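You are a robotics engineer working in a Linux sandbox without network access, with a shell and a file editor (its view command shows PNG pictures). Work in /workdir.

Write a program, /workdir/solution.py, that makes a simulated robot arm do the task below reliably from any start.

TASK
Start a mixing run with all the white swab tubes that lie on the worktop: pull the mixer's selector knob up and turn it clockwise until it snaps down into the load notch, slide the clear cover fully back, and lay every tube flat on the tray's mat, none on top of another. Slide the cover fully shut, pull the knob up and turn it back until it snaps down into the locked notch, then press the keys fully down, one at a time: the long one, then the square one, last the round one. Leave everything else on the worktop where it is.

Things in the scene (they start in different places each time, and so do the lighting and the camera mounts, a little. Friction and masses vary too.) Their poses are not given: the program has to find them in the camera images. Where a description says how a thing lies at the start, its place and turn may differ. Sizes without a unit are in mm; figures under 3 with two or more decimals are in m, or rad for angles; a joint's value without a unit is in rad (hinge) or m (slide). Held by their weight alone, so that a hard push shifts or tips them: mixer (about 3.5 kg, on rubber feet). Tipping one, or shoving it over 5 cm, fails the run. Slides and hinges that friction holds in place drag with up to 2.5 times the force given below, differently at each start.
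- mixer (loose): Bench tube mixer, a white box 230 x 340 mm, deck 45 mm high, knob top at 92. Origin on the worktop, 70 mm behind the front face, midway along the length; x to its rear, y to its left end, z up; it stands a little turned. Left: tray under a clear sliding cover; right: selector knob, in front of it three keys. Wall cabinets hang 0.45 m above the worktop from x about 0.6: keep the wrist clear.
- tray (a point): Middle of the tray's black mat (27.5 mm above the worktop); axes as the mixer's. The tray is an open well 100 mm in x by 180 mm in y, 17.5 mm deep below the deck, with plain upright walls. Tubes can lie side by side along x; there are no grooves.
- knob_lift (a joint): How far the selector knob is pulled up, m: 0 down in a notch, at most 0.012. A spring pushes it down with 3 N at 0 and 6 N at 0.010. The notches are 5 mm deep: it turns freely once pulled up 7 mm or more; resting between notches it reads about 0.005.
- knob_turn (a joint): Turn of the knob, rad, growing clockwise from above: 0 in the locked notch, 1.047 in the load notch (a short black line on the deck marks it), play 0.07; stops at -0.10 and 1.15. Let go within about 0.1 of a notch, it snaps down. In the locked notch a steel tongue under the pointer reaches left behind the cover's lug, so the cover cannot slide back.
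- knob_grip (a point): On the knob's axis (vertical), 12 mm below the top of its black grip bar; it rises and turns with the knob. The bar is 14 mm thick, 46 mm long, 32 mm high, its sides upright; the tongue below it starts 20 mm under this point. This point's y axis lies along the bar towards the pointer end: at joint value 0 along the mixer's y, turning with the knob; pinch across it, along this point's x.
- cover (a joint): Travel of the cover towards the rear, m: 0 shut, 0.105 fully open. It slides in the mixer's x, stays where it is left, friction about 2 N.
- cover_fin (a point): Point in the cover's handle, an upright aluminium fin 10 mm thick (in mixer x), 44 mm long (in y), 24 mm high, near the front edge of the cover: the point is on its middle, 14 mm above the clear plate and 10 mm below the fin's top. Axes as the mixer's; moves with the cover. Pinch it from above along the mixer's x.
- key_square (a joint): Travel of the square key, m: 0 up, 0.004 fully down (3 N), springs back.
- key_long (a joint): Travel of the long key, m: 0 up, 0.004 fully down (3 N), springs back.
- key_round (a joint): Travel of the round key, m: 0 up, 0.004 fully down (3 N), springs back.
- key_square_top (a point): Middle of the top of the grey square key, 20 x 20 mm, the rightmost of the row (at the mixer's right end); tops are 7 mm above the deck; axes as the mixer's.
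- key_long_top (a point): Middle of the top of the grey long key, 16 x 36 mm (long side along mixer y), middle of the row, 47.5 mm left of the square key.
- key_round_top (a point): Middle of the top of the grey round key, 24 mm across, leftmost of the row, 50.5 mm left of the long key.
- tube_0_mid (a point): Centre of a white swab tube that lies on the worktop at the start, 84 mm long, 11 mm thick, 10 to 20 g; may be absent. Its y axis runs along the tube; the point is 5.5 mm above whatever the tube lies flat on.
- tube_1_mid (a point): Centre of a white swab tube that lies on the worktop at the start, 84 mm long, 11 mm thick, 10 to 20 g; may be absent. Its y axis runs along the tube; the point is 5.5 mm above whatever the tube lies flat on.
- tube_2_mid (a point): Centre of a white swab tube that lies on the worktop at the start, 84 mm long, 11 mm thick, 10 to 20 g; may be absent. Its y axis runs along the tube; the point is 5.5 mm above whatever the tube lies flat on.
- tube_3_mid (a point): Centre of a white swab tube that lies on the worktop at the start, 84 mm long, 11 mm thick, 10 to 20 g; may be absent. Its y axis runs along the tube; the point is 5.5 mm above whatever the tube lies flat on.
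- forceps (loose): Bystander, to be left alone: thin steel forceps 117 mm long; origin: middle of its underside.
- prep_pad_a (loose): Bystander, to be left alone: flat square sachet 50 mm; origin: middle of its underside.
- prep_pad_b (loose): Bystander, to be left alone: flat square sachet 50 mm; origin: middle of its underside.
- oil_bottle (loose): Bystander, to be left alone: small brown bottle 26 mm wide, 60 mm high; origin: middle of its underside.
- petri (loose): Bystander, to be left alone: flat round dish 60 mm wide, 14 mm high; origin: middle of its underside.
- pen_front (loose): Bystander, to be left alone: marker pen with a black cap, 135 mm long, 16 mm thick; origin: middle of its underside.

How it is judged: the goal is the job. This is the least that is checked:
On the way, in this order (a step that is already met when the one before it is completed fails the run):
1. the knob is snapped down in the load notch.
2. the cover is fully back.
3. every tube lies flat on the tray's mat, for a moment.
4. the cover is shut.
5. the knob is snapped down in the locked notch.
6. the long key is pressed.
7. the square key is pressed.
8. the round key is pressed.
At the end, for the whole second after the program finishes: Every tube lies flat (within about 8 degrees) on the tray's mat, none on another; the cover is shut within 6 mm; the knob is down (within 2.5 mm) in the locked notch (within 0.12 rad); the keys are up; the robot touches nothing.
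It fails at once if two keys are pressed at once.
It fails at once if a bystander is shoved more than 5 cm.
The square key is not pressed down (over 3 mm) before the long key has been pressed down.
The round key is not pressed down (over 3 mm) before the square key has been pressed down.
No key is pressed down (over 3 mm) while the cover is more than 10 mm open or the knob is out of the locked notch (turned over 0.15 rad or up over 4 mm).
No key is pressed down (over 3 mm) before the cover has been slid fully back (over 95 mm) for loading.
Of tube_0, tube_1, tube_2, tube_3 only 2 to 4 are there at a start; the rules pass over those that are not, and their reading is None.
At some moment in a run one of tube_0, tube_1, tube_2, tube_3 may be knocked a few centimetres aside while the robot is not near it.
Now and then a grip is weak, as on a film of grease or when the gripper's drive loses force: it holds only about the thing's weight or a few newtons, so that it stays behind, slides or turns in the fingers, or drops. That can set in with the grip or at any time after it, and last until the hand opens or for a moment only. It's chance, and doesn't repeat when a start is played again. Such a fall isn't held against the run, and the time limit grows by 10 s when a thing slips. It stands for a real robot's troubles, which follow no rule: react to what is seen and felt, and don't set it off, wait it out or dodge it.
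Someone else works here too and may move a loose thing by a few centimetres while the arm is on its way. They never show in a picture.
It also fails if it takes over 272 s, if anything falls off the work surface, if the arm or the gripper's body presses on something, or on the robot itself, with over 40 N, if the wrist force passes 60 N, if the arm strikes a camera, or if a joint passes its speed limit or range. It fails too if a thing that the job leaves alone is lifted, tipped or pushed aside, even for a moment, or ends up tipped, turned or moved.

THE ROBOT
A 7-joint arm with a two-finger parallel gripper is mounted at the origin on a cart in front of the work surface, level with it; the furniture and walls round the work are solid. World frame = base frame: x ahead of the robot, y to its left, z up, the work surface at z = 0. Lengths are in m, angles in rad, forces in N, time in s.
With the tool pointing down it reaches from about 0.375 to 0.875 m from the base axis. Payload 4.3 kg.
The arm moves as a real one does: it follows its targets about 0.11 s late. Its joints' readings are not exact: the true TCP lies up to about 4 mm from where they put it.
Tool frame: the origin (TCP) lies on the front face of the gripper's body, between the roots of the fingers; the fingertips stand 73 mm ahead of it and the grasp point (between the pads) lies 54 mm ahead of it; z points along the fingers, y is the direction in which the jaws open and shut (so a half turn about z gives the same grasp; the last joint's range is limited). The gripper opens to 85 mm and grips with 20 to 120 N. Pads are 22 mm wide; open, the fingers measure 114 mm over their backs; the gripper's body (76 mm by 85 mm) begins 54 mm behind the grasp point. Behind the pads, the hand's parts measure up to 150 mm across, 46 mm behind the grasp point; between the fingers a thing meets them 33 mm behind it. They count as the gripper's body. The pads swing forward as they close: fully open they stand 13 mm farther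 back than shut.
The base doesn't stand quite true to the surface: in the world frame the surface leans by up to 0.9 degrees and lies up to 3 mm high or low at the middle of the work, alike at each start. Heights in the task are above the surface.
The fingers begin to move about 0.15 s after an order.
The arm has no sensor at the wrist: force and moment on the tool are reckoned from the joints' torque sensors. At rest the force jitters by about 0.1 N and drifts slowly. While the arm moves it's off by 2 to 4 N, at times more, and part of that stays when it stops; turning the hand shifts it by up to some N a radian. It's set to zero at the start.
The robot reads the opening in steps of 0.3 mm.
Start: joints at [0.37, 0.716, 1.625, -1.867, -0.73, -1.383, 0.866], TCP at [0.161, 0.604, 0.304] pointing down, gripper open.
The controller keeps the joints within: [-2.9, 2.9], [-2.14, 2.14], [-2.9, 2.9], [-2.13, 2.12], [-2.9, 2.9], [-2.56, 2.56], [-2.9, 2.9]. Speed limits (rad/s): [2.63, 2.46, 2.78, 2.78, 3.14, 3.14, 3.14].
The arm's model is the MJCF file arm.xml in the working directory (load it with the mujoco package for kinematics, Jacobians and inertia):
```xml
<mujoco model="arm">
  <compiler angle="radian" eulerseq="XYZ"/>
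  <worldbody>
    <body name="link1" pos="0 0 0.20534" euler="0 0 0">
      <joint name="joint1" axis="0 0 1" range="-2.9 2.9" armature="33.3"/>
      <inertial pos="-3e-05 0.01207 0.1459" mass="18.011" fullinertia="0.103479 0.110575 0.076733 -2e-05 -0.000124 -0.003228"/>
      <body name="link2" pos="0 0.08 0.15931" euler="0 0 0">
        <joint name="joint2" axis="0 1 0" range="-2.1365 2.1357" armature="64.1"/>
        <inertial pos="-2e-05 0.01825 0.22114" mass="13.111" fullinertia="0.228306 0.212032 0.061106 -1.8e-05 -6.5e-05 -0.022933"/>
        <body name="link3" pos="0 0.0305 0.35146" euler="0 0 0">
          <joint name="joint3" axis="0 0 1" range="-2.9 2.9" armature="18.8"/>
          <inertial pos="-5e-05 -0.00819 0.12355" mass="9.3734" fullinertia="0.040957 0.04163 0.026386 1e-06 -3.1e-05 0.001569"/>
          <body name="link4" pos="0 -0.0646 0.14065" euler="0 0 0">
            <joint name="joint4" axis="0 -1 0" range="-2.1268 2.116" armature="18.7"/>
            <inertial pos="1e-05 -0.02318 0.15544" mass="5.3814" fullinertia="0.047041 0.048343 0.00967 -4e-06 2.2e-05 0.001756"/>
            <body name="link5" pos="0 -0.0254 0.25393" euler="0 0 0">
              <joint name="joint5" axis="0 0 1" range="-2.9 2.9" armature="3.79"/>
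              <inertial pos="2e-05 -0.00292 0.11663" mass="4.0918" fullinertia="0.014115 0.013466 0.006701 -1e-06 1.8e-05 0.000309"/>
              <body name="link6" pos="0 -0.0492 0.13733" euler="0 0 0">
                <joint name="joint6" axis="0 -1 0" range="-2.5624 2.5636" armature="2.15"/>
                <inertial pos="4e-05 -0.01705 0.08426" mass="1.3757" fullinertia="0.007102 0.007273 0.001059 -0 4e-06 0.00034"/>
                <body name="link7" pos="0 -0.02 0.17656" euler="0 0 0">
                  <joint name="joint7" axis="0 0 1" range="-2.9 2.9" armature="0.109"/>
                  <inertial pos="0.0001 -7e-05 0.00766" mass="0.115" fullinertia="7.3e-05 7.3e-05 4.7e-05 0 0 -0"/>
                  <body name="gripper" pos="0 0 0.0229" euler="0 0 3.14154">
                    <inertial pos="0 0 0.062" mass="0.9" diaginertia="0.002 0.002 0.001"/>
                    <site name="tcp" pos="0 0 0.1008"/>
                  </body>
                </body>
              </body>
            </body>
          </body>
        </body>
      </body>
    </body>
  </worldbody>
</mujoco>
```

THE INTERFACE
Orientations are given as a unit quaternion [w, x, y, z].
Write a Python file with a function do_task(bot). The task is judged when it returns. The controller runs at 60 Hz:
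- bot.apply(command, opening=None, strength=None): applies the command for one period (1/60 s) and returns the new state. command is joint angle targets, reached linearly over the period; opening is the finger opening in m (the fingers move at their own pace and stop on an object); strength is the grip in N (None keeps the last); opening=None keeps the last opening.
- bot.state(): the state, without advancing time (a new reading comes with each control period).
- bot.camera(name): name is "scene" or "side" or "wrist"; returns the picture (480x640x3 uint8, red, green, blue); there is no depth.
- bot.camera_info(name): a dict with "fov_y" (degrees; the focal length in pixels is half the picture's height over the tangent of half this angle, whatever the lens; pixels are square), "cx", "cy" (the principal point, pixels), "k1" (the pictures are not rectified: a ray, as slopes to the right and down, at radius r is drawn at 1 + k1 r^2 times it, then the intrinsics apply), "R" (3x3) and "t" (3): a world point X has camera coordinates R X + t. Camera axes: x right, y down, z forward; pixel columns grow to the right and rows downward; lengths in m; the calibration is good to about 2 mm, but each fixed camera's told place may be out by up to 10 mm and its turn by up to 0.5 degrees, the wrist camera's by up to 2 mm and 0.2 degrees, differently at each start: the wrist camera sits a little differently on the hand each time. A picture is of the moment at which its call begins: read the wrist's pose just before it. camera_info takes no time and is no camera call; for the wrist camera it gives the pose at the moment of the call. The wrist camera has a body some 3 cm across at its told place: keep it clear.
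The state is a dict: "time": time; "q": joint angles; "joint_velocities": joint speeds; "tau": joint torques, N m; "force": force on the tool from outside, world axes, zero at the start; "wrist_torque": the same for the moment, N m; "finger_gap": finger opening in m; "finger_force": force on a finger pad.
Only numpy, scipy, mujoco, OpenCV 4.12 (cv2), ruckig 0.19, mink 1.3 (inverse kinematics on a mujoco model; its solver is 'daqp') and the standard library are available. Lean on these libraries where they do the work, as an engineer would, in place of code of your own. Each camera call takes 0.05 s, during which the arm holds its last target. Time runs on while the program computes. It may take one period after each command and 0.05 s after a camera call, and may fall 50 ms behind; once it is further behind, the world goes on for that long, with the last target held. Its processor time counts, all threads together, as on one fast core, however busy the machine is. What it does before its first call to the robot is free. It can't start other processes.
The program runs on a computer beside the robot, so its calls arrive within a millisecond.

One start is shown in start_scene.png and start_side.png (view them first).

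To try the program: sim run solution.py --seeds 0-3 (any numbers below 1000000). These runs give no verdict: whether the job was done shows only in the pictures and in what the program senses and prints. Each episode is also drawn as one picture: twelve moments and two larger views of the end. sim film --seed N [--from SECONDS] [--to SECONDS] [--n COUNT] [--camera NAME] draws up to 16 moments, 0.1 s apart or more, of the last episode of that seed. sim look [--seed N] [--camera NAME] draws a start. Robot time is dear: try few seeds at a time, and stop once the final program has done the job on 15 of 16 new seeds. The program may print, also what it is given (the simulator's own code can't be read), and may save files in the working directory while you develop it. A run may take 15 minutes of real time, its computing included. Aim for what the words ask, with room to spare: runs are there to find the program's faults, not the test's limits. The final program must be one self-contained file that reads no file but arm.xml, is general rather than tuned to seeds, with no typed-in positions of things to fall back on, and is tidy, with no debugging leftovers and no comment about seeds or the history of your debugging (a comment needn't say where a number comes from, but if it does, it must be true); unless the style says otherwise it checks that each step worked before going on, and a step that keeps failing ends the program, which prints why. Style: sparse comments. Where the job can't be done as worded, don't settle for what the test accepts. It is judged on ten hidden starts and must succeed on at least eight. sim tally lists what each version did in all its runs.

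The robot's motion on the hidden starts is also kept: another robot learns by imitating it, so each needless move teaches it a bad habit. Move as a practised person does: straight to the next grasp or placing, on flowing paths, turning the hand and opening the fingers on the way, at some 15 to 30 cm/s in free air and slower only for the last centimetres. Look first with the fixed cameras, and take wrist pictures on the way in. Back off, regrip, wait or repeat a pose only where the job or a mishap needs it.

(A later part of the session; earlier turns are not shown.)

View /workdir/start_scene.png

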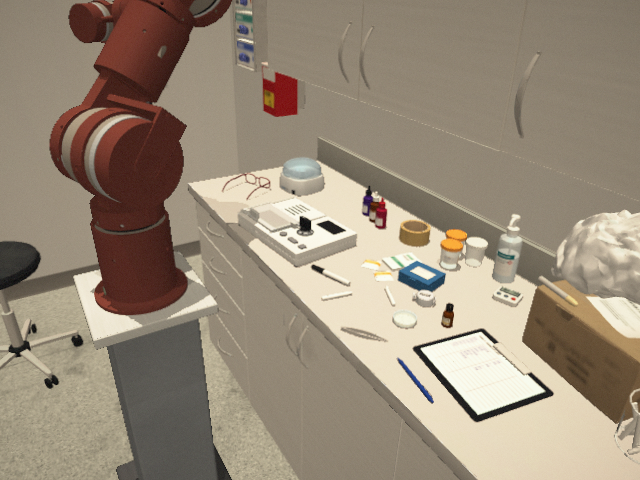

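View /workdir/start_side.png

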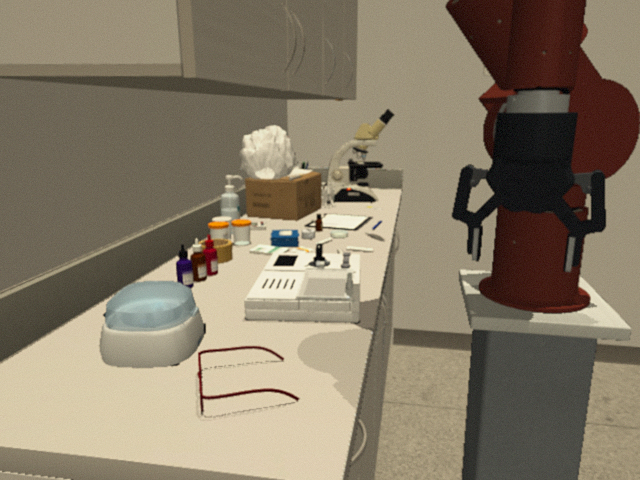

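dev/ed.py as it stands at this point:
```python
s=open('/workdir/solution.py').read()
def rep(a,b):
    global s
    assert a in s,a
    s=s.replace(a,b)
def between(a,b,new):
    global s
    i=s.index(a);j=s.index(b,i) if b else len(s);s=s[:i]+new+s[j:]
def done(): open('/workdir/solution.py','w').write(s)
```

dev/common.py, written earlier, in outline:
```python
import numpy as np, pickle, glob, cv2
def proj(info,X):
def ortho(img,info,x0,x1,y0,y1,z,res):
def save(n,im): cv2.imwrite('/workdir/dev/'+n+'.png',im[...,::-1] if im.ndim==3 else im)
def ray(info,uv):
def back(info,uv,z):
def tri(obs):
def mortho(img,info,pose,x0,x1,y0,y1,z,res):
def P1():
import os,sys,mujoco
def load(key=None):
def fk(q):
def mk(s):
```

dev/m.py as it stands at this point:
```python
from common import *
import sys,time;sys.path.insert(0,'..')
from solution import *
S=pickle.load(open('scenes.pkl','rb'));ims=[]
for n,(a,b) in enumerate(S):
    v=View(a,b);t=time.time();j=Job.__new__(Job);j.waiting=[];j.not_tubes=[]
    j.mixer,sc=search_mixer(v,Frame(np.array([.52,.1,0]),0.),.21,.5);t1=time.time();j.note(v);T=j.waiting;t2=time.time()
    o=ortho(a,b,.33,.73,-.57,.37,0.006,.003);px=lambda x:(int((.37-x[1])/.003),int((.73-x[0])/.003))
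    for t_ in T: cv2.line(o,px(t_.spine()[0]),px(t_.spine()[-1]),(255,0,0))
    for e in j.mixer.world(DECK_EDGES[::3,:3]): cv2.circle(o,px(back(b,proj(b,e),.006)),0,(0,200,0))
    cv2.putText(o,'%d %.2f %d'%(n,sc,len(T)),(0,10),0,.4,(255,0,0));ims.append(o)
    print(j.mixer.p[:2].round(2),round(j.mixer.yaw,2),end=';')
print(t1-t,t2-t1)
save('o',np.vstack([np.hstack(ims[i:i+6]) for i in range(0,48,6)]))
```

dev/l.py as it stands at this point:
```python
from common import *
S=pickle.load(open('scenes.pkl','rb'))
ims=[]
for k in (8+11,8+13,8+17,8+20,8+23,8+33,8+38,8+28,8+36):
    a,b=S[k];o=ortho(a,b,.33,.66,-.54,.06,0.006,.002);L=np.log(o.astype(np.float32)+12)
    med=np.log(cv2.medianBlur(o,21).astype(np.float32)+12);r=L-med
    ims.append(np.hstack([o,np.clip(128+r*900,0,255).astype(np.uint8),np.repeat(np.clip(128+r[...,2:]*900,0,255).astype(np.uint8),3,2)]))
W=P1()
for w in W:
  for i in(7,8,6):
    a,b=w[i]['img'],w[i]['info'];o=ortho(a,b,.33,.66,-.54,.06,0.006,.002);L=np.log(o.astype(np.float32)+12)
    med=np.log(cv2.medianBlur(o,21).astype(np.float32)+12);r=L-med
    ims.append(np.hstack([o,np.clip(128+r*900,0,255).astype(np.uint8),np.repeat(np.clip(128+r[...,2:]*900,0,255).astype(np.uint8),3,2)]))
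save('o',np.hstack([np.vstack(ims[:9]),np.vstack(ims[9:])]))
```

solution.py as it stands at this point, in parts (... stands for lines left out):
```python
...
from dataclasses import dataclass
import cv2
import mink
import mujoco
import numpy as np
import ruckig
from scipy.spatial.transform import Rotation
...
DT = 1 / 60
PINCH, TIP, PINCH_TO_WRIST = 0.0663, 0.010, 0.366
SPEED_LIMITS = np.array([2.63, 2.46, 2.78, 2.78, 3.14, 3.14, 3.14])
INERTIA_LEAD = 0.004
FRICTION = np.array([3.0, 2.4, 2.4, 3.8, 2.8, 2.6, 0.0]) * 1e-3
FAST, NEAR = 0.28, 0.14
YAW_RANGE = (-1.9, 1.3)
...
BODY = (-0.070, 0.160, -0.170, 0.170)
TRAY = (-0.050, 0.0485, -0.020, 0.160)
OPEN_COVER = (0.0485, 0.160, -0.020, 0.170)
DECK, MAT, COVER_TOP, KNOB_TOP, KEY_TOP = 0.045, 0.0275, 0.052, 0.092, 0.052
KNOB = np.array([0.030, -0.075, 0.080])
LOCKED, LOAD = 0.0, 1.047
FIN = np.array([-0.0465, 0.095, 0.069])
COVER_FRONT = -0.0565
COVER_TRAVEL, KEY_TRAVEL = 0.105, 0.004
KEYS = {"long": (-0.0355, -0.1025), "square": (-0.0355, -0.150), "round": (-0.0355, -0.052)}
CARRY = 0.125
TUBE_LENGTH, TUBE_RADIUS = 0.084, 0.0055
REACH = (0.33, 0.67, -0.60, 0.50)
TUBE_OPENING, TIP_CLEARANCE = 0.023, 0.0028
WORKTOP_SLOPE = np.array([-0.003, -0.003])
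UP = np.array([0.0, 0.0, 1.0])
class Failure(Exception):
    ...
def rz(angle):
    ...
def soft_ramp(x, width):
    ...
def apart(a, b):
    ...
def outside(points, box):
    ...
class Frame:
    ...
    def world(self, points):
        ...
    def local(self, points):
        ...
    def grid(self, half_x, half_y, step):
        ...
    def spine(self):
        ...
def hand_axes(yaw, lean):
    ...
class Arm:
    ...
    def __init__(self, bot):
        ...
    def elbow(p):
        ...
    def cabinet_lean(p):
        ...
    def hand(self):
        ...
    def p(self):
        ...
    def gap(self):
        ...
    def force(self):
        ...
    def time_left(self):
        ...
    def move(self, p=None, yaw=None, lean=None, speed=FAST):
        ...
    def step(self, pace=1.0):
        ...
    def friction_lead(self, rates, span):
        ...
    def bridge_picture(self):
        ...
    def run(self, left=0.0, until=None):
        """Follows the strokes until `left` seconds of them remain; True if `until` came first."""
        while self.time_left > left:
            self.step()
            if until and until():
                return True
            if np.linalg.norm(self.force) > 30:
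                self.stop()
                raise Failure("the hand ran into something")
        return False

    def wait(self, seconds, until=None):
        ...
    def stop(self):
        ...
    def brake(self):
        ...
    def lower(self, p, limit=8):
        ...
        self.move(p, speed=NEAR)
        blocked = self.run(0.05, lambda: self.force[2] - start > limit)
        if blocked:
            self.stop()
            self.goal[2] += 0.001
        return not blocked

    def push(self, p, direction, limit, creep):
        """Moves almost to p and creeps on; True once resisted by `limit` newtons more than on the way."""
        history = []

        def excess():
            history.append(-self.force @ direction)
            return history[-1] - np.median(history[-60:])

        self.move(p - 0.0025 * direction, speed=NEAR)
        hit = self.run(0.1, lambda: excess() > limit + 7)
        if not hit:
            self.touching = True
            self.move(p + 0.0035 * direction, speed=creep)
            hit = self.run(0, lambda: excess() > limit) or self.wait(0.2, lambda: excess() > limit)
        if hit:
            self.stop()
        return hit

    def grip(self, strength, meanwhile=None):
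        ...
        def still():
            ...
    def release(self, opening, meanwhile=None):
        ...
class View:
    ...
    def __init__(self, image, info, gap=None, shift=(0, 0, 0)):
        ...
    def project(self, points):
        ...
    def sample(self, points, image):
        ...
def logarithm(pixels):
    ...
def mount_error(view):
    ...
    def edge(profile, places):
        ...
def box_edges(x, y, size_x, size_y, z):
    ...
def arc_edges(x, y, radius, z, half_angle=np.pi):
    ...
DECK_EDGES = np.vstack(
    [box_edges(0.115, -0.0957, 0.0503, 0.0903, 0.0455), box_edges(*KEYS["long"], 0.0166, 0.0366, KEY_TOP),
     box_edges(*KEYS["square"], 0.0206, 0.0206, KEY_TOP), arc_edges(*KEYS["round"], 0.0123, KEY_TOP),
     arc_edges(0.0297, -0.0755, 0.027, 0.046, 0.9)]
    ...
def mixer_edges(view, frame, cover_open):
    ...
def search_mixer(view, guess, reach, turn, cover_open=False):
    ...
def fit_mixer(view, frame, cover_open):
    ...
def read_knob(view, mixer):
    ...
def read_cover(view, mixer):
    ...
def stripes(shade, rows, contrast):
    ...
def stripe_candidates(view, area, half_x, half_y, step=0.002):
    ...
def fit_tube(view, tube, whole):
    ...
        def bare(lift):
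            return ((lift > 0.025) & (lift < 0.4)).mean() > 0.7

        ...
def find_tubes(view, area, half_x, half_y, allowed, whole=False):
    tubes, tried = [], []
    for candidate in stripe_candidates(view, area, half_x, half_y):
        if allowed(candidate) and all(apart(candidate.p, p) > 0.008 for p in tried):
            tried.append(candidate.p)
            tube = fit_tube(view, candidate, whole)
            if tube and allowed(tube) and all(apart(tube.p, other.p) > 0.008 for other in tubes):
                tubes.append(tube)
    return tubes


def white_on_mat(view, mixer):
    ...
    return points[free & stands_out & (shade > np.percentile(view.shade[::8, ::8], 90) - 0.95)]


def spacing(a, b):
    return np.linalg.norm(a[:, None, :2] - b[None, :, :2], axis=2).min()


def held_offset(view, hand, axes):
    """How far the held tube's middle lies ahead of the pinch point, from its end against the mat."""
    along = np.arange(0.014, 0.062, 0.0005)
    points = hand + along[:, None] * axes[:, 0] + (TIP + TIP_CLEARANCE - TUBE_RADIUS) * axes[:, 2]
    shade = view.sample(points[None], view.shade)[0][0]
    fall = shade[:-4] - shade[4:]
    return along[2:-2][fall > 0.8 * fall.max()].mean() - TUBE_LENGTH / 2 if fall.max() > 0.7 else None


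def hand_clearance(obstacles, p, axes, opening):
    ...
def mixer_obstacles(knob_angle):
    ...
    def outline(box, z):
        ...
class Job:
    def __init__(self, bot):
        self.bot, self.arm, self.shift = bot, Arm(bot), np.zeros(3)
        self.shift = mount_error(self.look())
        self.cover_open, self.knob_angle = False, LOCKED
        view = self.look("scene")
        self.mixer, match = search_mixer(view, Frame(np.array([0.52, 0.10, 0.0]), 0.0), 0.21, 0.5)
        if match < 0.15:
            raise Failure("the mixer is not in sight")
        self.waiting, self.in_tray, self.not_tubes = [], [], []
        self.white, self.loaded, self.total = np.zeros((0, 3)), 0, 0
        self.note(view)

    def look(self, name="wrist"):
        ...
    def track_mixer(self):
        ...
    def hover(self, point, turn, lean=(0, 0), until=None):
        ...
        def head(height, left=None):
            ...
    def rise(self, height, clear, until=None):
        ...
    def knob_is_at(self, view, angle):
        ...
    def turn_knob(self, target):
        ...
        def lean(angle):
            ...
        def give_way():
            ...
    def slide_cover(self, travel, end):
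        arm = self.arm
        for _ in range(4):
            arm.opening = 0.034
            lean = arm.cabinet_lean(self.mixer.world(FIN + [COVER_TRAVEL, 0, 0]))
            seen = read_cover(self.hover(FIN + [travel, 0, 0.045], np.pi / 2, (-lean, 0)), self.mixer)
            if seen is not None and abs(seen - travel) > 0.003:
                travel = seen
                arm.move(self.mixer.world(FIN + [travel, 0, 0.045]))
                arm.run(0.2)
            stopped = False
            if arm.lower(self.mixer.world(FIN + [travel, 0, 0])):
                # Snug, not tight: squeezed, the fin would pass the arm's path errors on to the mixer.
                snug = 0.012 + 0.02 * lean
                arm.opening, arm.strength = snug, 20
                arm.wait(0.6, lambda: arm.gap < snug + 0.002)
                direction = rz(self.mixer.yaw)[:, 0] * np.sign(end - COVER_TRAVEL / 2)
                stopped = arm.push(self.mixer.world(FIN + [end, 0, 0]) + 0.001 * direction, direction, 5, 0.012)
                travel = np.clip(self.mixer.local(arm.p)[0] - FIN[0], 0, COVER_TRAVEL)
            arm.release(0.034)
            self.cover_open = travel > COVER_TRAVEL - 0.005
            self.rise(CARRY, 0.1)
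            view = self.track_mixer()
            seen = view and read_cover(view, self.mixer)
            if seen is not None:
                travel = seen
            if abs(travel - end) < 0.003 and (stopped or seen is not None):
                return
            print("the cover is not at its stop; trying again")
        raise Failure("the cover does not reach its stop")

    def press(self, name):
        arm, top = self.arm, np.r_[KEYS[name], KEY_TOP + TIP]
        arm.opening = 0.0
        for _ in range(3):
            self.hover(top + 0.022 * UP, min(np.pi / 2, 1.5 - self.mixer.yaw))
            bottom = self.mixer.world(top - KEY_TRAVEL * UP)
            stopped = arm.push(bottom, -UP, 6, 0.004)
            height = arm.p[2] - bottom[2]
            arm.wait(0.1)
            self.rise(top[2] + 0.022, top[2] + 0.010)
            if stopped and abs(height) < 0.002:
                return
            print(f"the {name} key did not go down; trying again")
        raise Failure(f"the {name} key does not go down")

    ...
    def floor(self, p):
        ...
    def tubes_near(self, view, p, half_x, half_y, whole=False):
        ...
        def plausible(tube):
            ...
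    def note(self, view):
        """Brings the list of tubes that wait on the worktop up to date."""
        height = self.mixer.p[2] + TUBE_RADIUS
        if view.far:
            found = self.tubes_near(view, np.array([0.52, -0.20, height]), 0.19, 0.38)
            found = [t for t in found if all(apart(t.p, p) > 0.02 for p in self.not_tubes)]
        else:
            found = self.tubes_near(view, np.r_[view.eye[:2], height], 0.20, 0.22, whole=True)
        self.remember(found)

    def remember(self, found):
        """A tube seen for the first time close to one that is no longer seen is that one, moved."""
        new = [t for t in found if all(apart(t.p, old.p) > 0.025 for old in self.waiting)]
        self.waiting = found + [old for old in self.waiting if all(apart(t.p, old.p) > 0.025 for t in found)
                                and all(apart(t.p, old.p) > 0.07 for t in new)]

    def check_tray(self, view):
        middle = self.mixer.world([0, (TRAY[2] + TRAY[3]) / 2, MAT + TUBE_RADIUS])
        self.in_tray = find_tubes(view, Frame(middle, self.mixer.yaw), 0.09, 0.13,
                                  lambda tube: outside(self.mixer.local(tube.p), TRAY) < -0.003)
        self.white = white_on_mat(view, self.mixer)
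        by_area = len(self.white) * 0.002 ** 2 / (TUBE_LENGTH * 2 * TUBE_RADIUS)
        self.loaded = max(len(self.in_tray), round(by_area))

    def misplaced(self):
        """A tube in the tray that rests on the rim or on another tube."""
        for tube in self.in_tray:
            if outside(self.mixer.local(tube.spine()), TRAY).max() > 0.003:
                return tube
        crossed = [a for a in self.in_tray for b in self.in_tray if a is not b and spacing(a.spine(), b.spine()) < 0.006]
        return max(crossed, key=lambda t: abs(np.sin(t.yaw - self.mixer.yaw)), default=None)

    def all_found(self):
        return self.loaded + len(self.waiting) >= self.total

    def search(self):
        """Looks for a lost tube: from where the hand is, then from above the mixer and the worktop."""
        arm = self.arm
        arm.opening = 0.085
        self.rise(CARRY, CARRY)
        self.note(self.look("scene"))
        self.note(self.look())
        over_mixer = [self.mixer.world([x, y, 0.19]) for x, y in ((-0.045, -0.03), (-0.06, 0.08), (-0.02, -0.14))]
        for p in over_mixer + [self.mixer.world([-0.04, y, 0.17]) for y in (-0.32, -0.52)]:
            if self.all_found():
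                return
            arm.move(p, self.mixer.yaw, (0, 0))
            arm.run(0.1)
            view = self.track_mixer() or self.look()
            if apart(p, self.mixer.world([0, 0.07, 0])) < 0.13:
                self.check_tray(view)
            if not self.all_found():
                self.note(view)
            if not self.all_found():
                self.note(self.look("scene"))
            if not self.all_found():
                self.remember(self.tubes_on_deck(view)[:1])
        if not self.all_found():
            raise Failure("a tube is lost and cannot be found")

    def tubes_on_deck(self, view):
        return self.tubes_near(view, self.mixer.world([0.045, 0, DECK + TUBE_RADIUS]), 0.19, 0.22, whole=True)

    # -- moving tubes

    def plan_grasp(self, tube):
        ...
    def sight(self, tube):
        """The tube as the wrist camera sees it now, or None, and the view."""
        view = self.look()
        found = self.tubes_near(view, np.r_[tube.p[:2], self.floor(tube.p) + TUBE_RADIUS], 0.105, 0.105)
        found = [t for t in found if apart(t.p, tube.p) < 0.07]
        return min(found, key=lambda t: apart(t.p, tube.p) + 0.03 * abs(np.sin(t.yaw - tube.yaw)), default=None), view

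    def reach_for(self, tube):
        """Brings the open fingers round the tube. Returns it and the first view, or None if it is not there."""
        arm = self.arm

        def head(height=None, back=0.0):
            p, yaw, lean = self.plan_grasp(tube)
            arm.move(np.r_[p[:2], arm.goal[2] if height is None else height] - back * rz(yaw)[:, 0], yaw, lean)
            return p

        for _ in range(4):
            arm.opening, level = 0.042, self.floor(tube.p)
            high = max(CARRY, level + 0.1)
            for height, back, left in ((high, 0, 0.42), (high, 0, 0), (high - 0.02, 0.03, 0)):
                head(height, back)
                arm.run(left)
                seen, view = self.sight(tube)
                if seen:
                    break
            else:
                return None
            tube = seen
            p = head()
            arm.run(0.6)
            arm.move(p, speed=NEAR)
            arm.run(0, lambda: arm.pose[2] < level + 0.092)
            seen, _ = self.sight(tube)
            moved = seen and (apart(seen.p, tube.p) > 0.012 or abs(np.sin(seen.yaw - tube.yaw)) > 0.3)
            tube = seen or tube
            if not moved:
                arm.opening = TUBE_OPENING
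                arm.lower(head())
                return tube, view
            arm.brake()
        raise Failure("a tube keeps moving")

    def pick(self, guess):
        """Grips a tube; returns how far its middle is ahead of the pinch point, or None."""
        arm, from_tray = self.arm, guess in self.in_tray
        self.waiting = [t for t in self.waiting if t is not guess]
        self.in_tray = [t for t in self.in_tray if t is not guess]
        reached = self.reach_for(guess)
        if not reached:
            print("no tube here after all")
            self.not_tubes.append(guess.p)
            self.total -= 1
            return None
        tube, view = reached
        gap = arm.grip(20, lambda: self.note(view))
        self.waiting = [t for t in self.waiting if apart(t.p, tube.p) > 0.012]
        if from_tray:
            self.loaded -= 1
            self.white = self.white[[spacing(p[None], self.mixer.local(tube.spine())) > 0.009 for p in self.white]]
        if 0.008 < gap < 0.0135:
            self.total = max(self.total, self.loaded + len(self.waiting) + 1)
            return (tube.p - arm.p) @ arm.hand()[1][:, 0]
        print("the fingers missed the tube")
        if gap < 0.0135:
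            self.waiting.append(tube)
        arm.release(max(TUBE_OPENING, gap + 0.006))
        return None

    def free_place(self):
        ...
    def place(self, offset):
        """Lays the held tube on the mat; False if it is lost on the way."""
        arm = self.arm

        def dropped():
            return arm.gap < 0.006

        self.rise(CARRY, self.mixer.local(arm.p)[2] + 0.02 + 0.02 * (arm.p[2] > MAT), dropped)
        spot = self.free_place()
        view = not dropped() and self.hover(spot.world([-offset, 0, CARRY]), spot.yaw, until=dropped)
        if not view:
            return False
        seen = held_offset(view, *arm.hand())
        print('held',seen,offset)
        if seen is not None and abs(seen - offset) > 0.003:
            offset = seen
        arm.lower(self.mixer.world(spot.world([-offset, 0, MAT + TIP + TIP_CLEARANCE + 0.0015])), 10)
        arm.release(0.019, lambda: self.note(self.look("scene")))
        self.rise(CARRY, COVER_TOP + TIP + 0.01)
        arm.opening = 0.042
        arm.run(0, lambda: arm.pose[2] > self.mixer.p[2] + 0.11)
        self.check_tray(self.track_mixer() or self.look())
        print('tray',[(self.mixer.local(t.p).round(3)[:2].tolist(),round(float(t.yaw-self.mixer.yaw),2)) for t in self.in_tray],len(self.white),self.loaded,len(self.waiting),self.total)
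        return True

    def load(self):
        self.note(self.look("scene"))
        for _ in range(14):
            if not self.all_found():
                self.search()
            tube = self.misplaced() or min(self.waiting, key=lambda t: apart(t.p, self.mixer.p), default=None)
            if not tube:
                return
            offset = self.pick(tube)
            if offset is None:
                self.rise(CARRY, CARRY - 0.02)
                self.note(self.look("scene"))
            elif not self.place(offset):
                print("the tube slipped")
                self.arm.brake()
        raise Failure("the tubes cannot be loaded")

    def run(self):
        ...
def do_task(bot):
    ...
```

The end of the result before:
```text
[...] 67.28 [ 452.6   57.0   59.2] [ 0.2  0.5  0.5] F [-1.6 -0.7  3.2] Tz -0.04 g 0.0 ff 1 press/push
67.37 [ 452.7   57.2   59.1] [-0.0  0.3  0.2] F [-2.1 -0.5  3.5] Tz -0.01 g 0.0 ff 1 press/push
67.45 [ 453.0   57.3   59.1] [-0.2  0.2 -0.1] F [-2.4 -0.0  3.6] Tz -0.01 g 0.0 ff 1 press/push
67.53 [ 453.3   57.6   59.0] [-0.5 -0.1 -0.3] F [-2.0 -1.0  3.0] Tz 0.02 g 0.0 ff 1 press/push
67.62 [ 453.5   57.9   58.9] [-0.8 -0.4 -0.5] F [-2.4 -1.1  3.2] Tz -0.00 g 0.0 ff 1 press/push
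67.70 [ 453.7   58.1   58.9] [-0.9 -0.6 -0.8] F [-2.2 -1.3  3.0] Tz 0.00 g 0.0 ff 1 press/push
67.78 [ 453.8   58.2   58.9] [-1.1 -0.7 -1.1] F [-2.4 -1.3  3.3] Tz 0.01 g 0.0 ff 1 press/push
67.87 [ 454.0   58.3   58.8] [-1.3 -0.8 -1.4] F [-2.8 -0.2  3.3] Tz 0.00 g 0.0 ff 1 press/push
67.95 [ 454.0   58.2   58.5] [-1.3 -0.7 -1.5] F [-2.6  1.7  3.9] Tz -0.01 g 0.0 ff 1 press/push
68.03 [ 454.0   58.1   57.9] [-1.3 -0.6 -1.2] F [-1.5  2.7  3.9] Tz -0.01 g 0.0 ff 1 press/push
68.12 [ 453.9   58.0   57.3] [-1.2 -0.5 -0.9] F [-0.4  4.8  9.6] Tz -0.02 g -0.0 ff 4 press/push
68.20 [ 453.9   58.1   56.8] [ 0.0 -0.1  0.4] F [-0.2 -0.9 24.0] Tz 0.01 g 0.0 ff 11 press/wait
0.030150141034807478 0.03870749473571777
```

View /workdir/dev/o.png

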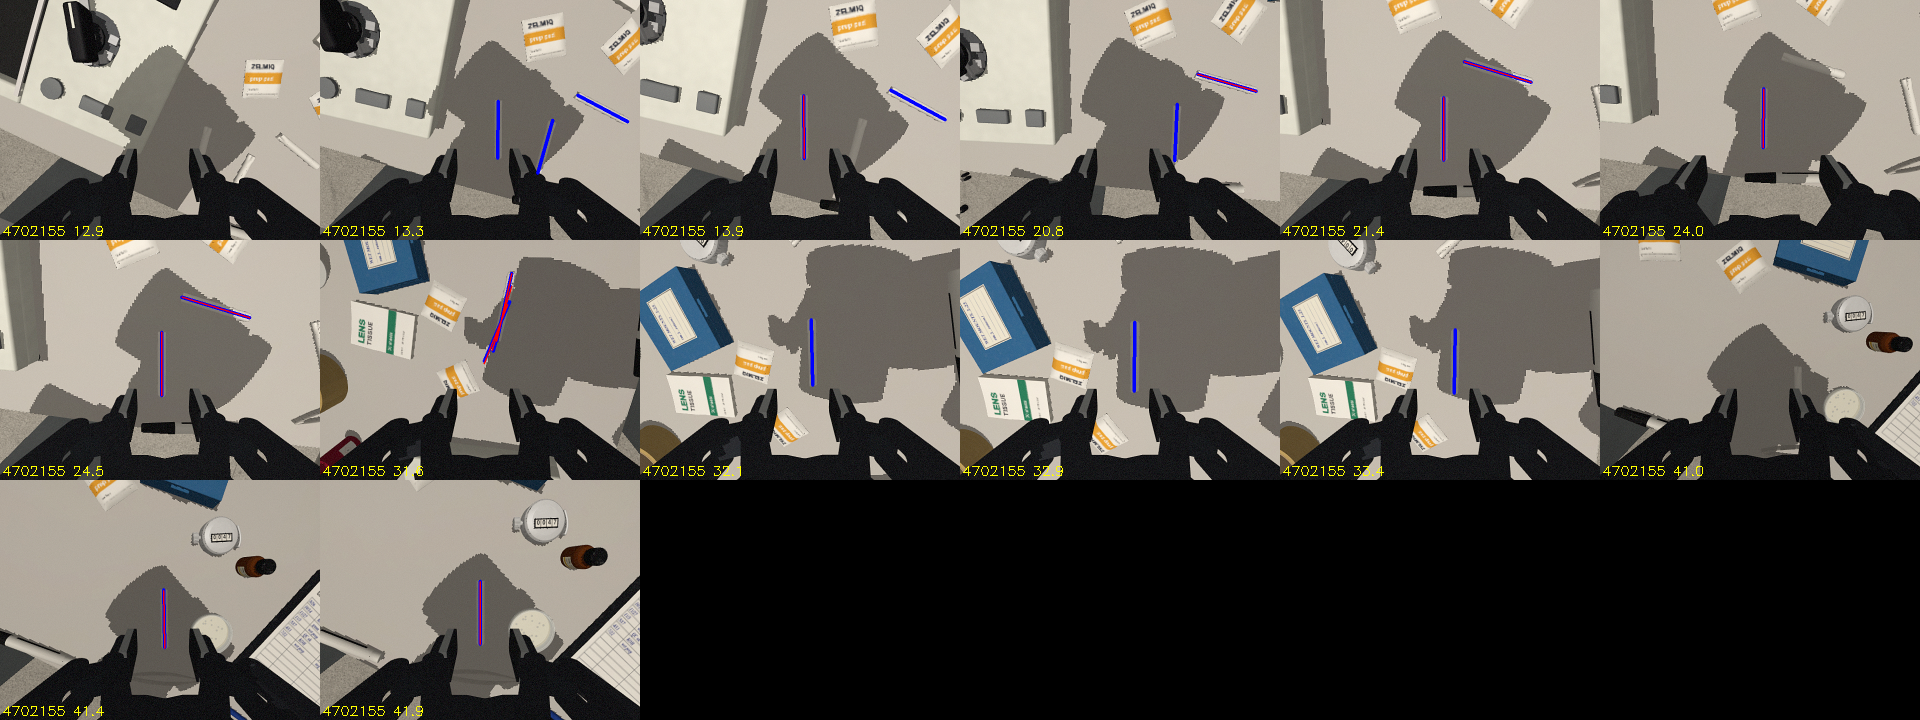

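```bash
cd /workdir/dev; python - <<'E'
from ed import *
rep("if np.linalg.norm(self.force) > 30:","if np.linalg.norm(self.force) > 35 and not self.touching:")
rep("def push(self, p, direction, limit, creep):","def push(self, p, direction, limit, creep, beyond):")
rep("self.move(p + 0.0035 * direction","self.move(p + beyond * direction")
rep("arm.push(self.mixer.world(FIN + [end, 0, 0]) + 0.001 * direction, direction, 5, 0.012)","arm.push(self.mixer.world(FIN + [end, 0, 0]), direction, 4.5, 0.014, 0.008)")
rep("arm.push(bottom, -UP, 6, 0.004)","arm.push(bottom, -UP, 4, 0.005, 0.004)")
rep("""            arm.wait(0.1)
            self.rise(top""","""            self.rise(top""")
rep("""            if tube and allowed(tube) and all(apart(tube.p, other.p) > 0.008 for other in tubes):""","""            if tube and allowed(tube) and not any(
                    spacing(tube.spine(), t.spine()) < 0.007 and misalignment(tube, t) < 0.4 for t in tubes):""")
rep("def held_offset","""def misalignment(a, b):
    return abs(np.sin(a.yaw - b.yaw))


def held_offset""")
rep("abs(np.sin(t.yaw - self.mixer.yaw))","misalignment(t, self.mixer)")
rep("abs(np.sin(t.yaw - tube.yaw))","misalignment(t, tube)")
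rep("self.white, self.loaded, self.total = np.zeros((0, 3)), 0, 0","self.white, self.loaded = np.zeros((0, 3)), 0")
rep('''wait on the worktop up to date."""''','''wait on the worktop up to date; True if it gained one."""''')
rep("        self.remember(found)\n","        return self.remember(found)\n")
between("        self.waiting = found + [old","    def check_tray","""        unseen = [old for old in self.waiting if all(apart(t.p, old.p) > 0.025 for t in found)]
        kept = [old for old in unseen if all(apart(t.p, old.p) > 0.07 for t in new)]
        self.waiting = found + kept
        return len(new) > len(unseen) - len(kept)

""")
between("    def all_found","    def tubes_on_deck",'''    def search(self, loaded):
        """Finds a lost tube: from where the hand is, else from above the mixer and the worktop."""
        arm = self.arm
        arm.opening = 0.085
        self.rise(CARRY, CARRY - 0.005)
        if self.note(self.look()) | self.note(self.look("scene")):
            return
        for x, y in ((-0.045, -0.03), (-0.06, 0.08), (-0.02, -0.15), (-0.02, -0.32), (-0.02, -0.50)):
            arm.move(self.mixer.world([x, y, 0.17]), self.mixer.yaw, (0, 0))
            arm.run(0.1)
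            view = self.track_mixer() or self.look()
            if y > -0.1:
                self.check_tray(view)
            if (self.loaded > loaded or self.note(view) or self.note(self.look("scene"))
                    or self.remember(self.tubes_on_deck(view)[:1])):
                return
        raise Failure("a tube is lost and cannot be found")

''')
between("        for _ in range(4):\n            arm.opening, level","    def pick(self",'''        arm.opening, level = 0.042, self.floor(tube.p)
        high = max(CARRY, level + 0.1)
        # Coming in a little behind the tube keeps it clear of the fingers in the picture.
        way = tube.p[:2] - arm.goal[:2]
        behind = 0.03 * (way @ rz(self.plan_grasp(tube)[1])[:2, 0] > -0.6 * np.linalg.norm(way))
        for height, back, left in ((high, behind, 0.42), (high, behind, 0.22), (high, 0.04, 0), (high - 0.02, 0, 0)):
            head(height, back)
            arm.run(left)
            seen, view = self.sight(tube)
            if seen:
                break
        else:
            return None
        tube = seen
        p = head()
        arm.run(0.7)
        arm.move(p, speed=NEAR)
        arm.run(0, lambda: arm.pose[2] < level + 0.094)
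        for _ in range(3):
            before, tube = tube, self.sight(tube)[0] or tube
            if apart(before.p, tube.p) < 0.014 and misalignment(before, tube) < 0.3:
                break
            arm.brake()
            head(max(arm.goal[2], level + 0.075, CARRY * (level > MAT / 2)))
            arm.run(0.25)
        arm.opening = TUBE_OPENING
        arm.lower(head())
        return tube, view

''')
rep("            self.total -= 1\n","")
rep("            self.total = max(self.total, self.loaded + len(self.waiting) + 1)\n","")
rep(",len(self.waiting),self.total)",",len(self.waiting))")
rep("""            if not self.all_found():
                self.search()
""","")
between("            if offset is None:\n                self.rise","        raise Failure(\"the tubes cannot","""            loaded = self.loaded
            if offset is None:
                self.rise(CARRY, CARRY - 0.02)
                self.note(self.look("scene"))
            elif not self.place(offset):
                print("the tube slipped")
                self.arm.brake()
                self.search(loaded)
            elif self.loaded <= loaded:
                print("the tube is not in the tray")
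                self.search(loaded)
""")
rep("((lift > 0.025) & (lift < 0.4)).mean() > 0.7","((lift > 0.02) & (lift < 0.4)).mean() > 0.55")
done()
E
cat > n.py <<'E'
from common import *
import solution as X,sys
S=pickle.load(open('scenes.pkl','rb'));T=[]
of=X.fit_tube
def tr(f,e,a):
    if f.f_code.co_name=='fit_tube':
        def loc(f,e,a):
            if e=='return':tr.last=(f.f_lineno,f.f_locals['rgb'],a)
            return loc
        return loc
def ft(v,t,w):
    sys.settrace(tr);r=of(v,t,w);sys.settrace(None);im=cv2.resize(tr.last[1],None,fx=1.5,fy=1.5);cv2.putText(im,'%d L%d %s'%(n,tr.last[0],'OK' if r else ''),(0,10),0,.4,(255,0,0));T.append(im);return r
X.fit_tube=ft
for n in map(int,sys.argv[1:]):
    v=X.View(*S[n]);j=X.Job.__new__(X.Job);j.waiting=[];j.not_tubes=[];j.mixer,sc=X.search_mixer(v,X.Frame(np.array([.52,.1,0]),0.),.21,.5);j.note(v)
T+=[T[0]*0]*(-len(T)%7);save('o',np.vstack([np.hstack(T[i:i+7]) for i in range(0,len(T),7)]))
E
python n.py 19 20 31; grep -n "" ../solution.py | sed -n '/def fit_tube/,/def find_tubes/p' | tail -32
```

View /workdir/dev/o.png

```text
504:        slide = np.flatnonzero(fit > fit.max() - 0.5).mean() - 25
505:        tube = Frame(tube.world([slide * 0.001, (slope * slide + offset) * 0.001, 0]), tube.yaw + np.arctan(slope))
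506:
507:    ends = [(side * u > 50) & (side * u < 66) for side in (-1, 1)]
508:    columns, level = core & seen, blue[axis].max(0)
509:    if columns.sum() < 50 or line[columns].mean() < (0.85 if view.far else 0.65):
510:        return None
511:    if max(line[end].mean() for end in ends) > 0.5 or (whole and not free[abs(v) <= 8][:, abs(u) < 62].all()):
512:        return None
513:    red = colour[..., 0]
514:    hue = red - blue - np.median((red - blue)[24, columns])
515:    if (abs(hue) > 0.35)[:, abs(u) < 55].mean() > 0.1:
516:        return None
517:    darkest = red[axis].min(0)
518:    black = ((np.minimum(red[:10].max(0), red[-10:].max(0)) > darkest + (0.15 if view.far else 0.3))
519:             & (darkest < np.percentile(red[24, columns], 30) - 0.45) & (hue[24] < 0.3) & seen)
520:    if max(black[end].mean() for end in ends) > 0.6:
521:        return None
522:    if view.far:
523:        # Bare worktop, a little darker than the tube, shows beyond one end and along one side.
524:        def bare(lift):
525:            return ((lift > 0.02) & (lift < 0.4)).mean() > 0.55
526:
527:        top, green = np.median(level[columns]), colour[..., 1] - red
528:        if not (any(bare(top - level[end]) for end in ends)
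529:                and any(bare((level - blue[side * v > 13])[:, core]) for side in (-1, 1))
530:                and (green - np.median(green[24, columns]) > 0.15).mean() < 0.03):
531:            return None
532:    return tube
533:
534:
535:def find_tubes(view, area, half_x, half_y, allowed, whole=False):
```

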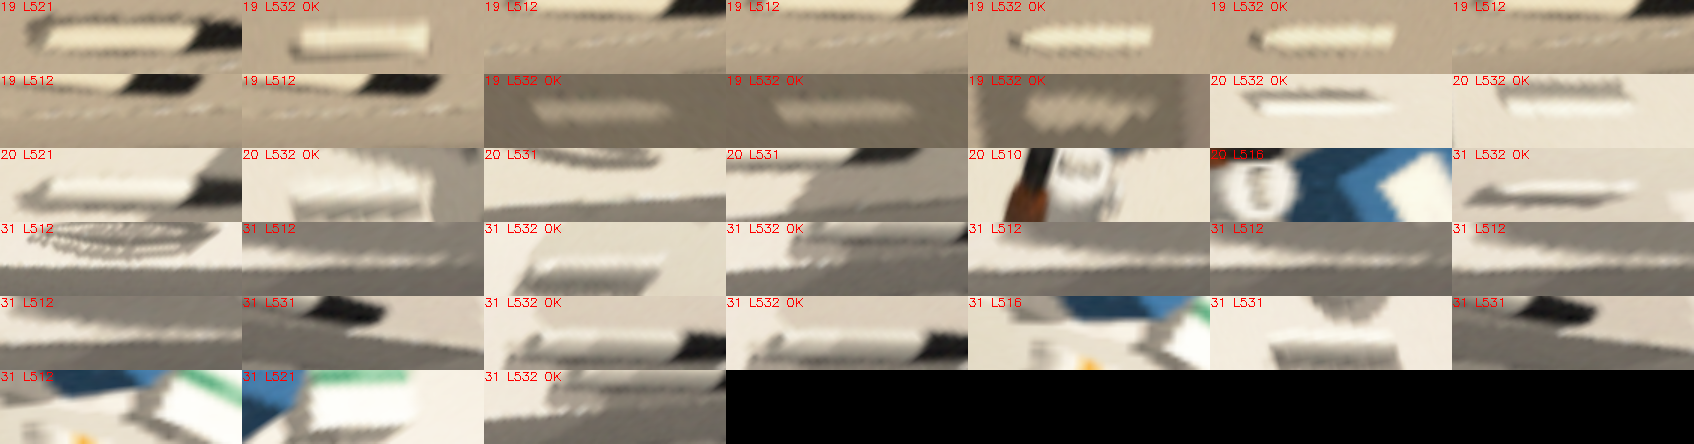

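```bash
cd /workdir/dev; python - <<'E'
from ed import *
rep("not free[abs(v) <= 8][:, abs(u) < 62].all()","not seen[abs(u) < 60].all()")
rep("darkest = red[axis].min(0)","darkest = red[abs(v) <= 6].min(0)")
rep("if max(black[end].mean() for end in ends) > 0.6:","if any(black[end].sum() > max(0.6 * seen[end].sum(), 3) for end in ends):")
rep("any(bare((level - blue[side * v > 13])[:, core]) for side in (-1, 1))","any(bare((level - blue[abs(v - row) <= 3])[:, core]) for row in (-20, -12, 12, 20))")
done()
E
cat > touch.py <<'E'
_rf=Job.reach_for
def rf(self,t):
    r=_rf(self,t);a=self.arm
    if r:
        z=a.goal[2];a.wait(.3);f0=a.force[2];a.touching=True;a.move(a.goal[:3]-[0,0,.008],speed=.003);a.run(0,lambda:a.force[2]-f0>2.5)
        print('touch',a.p.round(4),'rel',round((a.p[2]-TIP-self.floor(a.p))*1e3,1),'clear',round((z-a.p[2])*1e3,1),'mixer',self.mixer.p.round(4));a.stop();a.move(a.goal[:3]+[0,0,.003]);a.wait(.6)
    return r
Job.reach_for=rf
E
python m.py > /dev/null; ./go 4 dev/touch.py & sleep 3; wait; ./go 1 dev/touch.py
```

View /workdir/dev/o.png

```text
seed 4: ran (115.5 s, 0.25 s of it while the program computed)
  peaks (forces smoothed over 0.04 s; joint_speed as a share of its limit): {'wrist_N': 16.43, 'joint_speed': 0.65}
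  printed:
    log 4804404
    6.0 the knob is not in its notch; trying again
    9.1 the knob is not in its notch; trying again
    12.0 the knob is not in its notch; trying again
    14.9 the knob is not in its notch; trying again
    18.3 the knob is not in its notch; trying again
    28.5 touch [ 0.5355 -0.1953  0.0097] rel -1.2 clear 4.1 mixer [5.53e-01 8.12e-02 1.00e-04]
    31.6 held 0.0010000000000000217 0.0003813799946965914
    33.5 tray [([0.001, 0.129], 0.0), ([-0.005, -0.006], 0.01)] 233 2 2
    38.3 touch [ 0.4201 -0.277   0.0107] rel -0.9 clear 3.7 mixer [5.532e-01 8.040e-02 1.000e-04]
    41.6 held 0.002500000000000023 0.00017603063211505
    43.5 tray [([0.003, 0.097], 0.0)] 361 2 1
    43.5 the tube is not in the tray
    50.2 touch [0.5346 0.2456 0.0524] rel -2.7 clear 7.8 mixer [5.544e-01 7.970e-02 1.000e-04]
    51.2 the fingers missed the tube
    56.4 touch [0.5351 0.2456 0.0524] rel -2.7 clear 7.8 mixer [5.544e-01 7.970e-02 1.000e-04]
    57.4 the fingers missed the tube
    62.6 touch [0.5351 0.2456 0.0524] rel -2.7 clear 7.8 mixer [5.544e-01 7.970e-02 1.000e-04]
    63.6 the fingers missed the tube
    68.8 touch [0.5346 0.2456 0.0524] rel -2.7 clear 7.8 mixer [5.544e-01 7.970e-02 1.000e-04]
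    69.8 the fingers missed the tube
    75.1 touch [0.5346 0.2456 0.0524] rel -2.7 clear 7.8 mixer [5.544e-01 7.970e-02 1.000e-04]
    76.0 the fingers missed the tube
    81.3 touch [0.5346 0.2456 0.0524] rel -2.7 clear 7.8 mixer [5.544e-01 7.970e-02 1.000e-04]
    82.3 the fingers missed the tube
    87.5 touch [0.5346 0.2456 0.0524] rel -2.7 clear 7.8 mixer [5.544e-01 7.970e-02 1.000e-04]
    88.5 the fingers missed the tube
    93.7 touch [0.535  0.2456 0.0524] rel -2.7 clear 7.8 mixer [5.544e-01 7.970e-02 1.000e-04]
    94.7 the fingers missed the tube
    99.9 touch [0.535  0.2456 0.0524] rel -2.7 clear 7.8 mixer [5.544e-01 7.970e-02 1.000e-04]
    100.9 the fingers missed the tube
    106.2 touch [0.535  0.2456 0.0524] rel -2.7 clear 7.8 mixer [5.544e-01 7.970e-02 1.000e-04]
    107.1 the fingers missed the tube
    112.4 touch [0.5353 0.2456 0.0524] rel -2.7 clear 7.8 mixer [5.544e-01 7.970e-02 1.000e-04]
    113.3 the fingers missed the tube
    Traceback (most recent call last):
      File "/workdir/dev/run.py", line 1012, in do_task
        try: _do(r)
             ~~~^^^
      File "/workdir/dev/run.py", line 983, in do_task
        Job(bot).run()
        ~~~~~~~~~~~~^^
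      File "/workdir/dev/run.py", line 973, in run
        self.load()
        ~~~~~~~~~^^
      File "/workdir/dev/run.py", line 956, in load
        offset = self.pick(tube)
      File "/workdir/dev/run.py", line 898, in pick
        reached = self.reach_for(guess)
      File "/workdir/dev/run.py", line 1018, in rf
        r=_rf(self,t);a=self.arm
      File "/workdir/dev/run.py", line 871, in reach_for
        arm.run(left)
        ~~~~~~~^^^^^^
      File "/workdir/dev/run.py", line 208, in run
        self.step()
        ~~~~~~~~~^^
      File "/workdir/dev/run.py", line 188, in step
        self.state = self.bot.apply(self.config.q + self.friction_lead(rates, span), self.opening, self.strength)
                     ~~~~~~~~~~~~~~^^^^^^^^^^^^^^^^^^^^^^^^^^^^^^^^^^^^^^^^^^^^^^^^^^^^^^^^^^^^^^^^^^^^^^^^^^^^^^
      File "/workdir/dev/run.py", line 998, in apply
        r=s.b.apply(q,o,st); r2=r; r=dict(r,pose=s.job.arm.pose.copy()); s.f.write(_pk.dumps(('L',(np.array(q),o,r,s.where())))); return r
                                                                         ~~~~~~~~~^^^^^^^^^^^^^^^^^^^^^^^^^^^^^^^^^^^^^^^^^^^^^^
    OSError: [Errno 27] File too large
    mixer [0.554 0.08  0.   ] 0.08
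seed 4 drawn, picture: /workdir/pics/film_19_4.png
1 run
seed 1: stopped at 46.24 s: the force at the wrist passed 60 N (46.24 s, 0.17 s of it while the program computed)
  peaks (forces smoothed over 0.04 s; joint_speed as a share of its limit): {'wrist_N': 82.62, 'joint_speed': 0.46}; upsets: ['tube_2 knocked at 43.9 s']
  printed:
    log 4898421
    16.1 touch [ 0.4985 -0.1295  0.0095] rel -1.8 clear 4.6 mixer [4.779e-01 1.946e-01 4.000e-04]
    19.4 held 0.00025000000000002104 -0.0005436940945995891
    21.3 tray [([-0.002, 0.129], 0.01)] 268 1 4
    26.6 touch [ 0.5015 -0.2451  0.0101] rel -1.5 clear 4.3 mixer [4.777e-01 1.942e-01 4.000e-04]
    30.1 held 0.004250000000000025 -0.0001633709761565891
    32.0 tray [([-0.002, 0.085], 0.0), ([0.003, 0.129], -0.01)] 438 2 3
    37.3 touch [ 0.4205 -0.3184  0.011 ] rel -1.1 clear 3.9 mixer [4.783e-01 1.943e-01 4.000e-04]
    41.0 held 0.0017500000000000224 0.0006563349467028043
    42.9 tray [([-0.0, 0.053], 0.02), ([0.0, 0.13], -0.01), ([0.002, 0.085], 0.0)] 637 3 3
seed 1 drawn, picture: /workdir/pics/film_20_1.png
1 run
```

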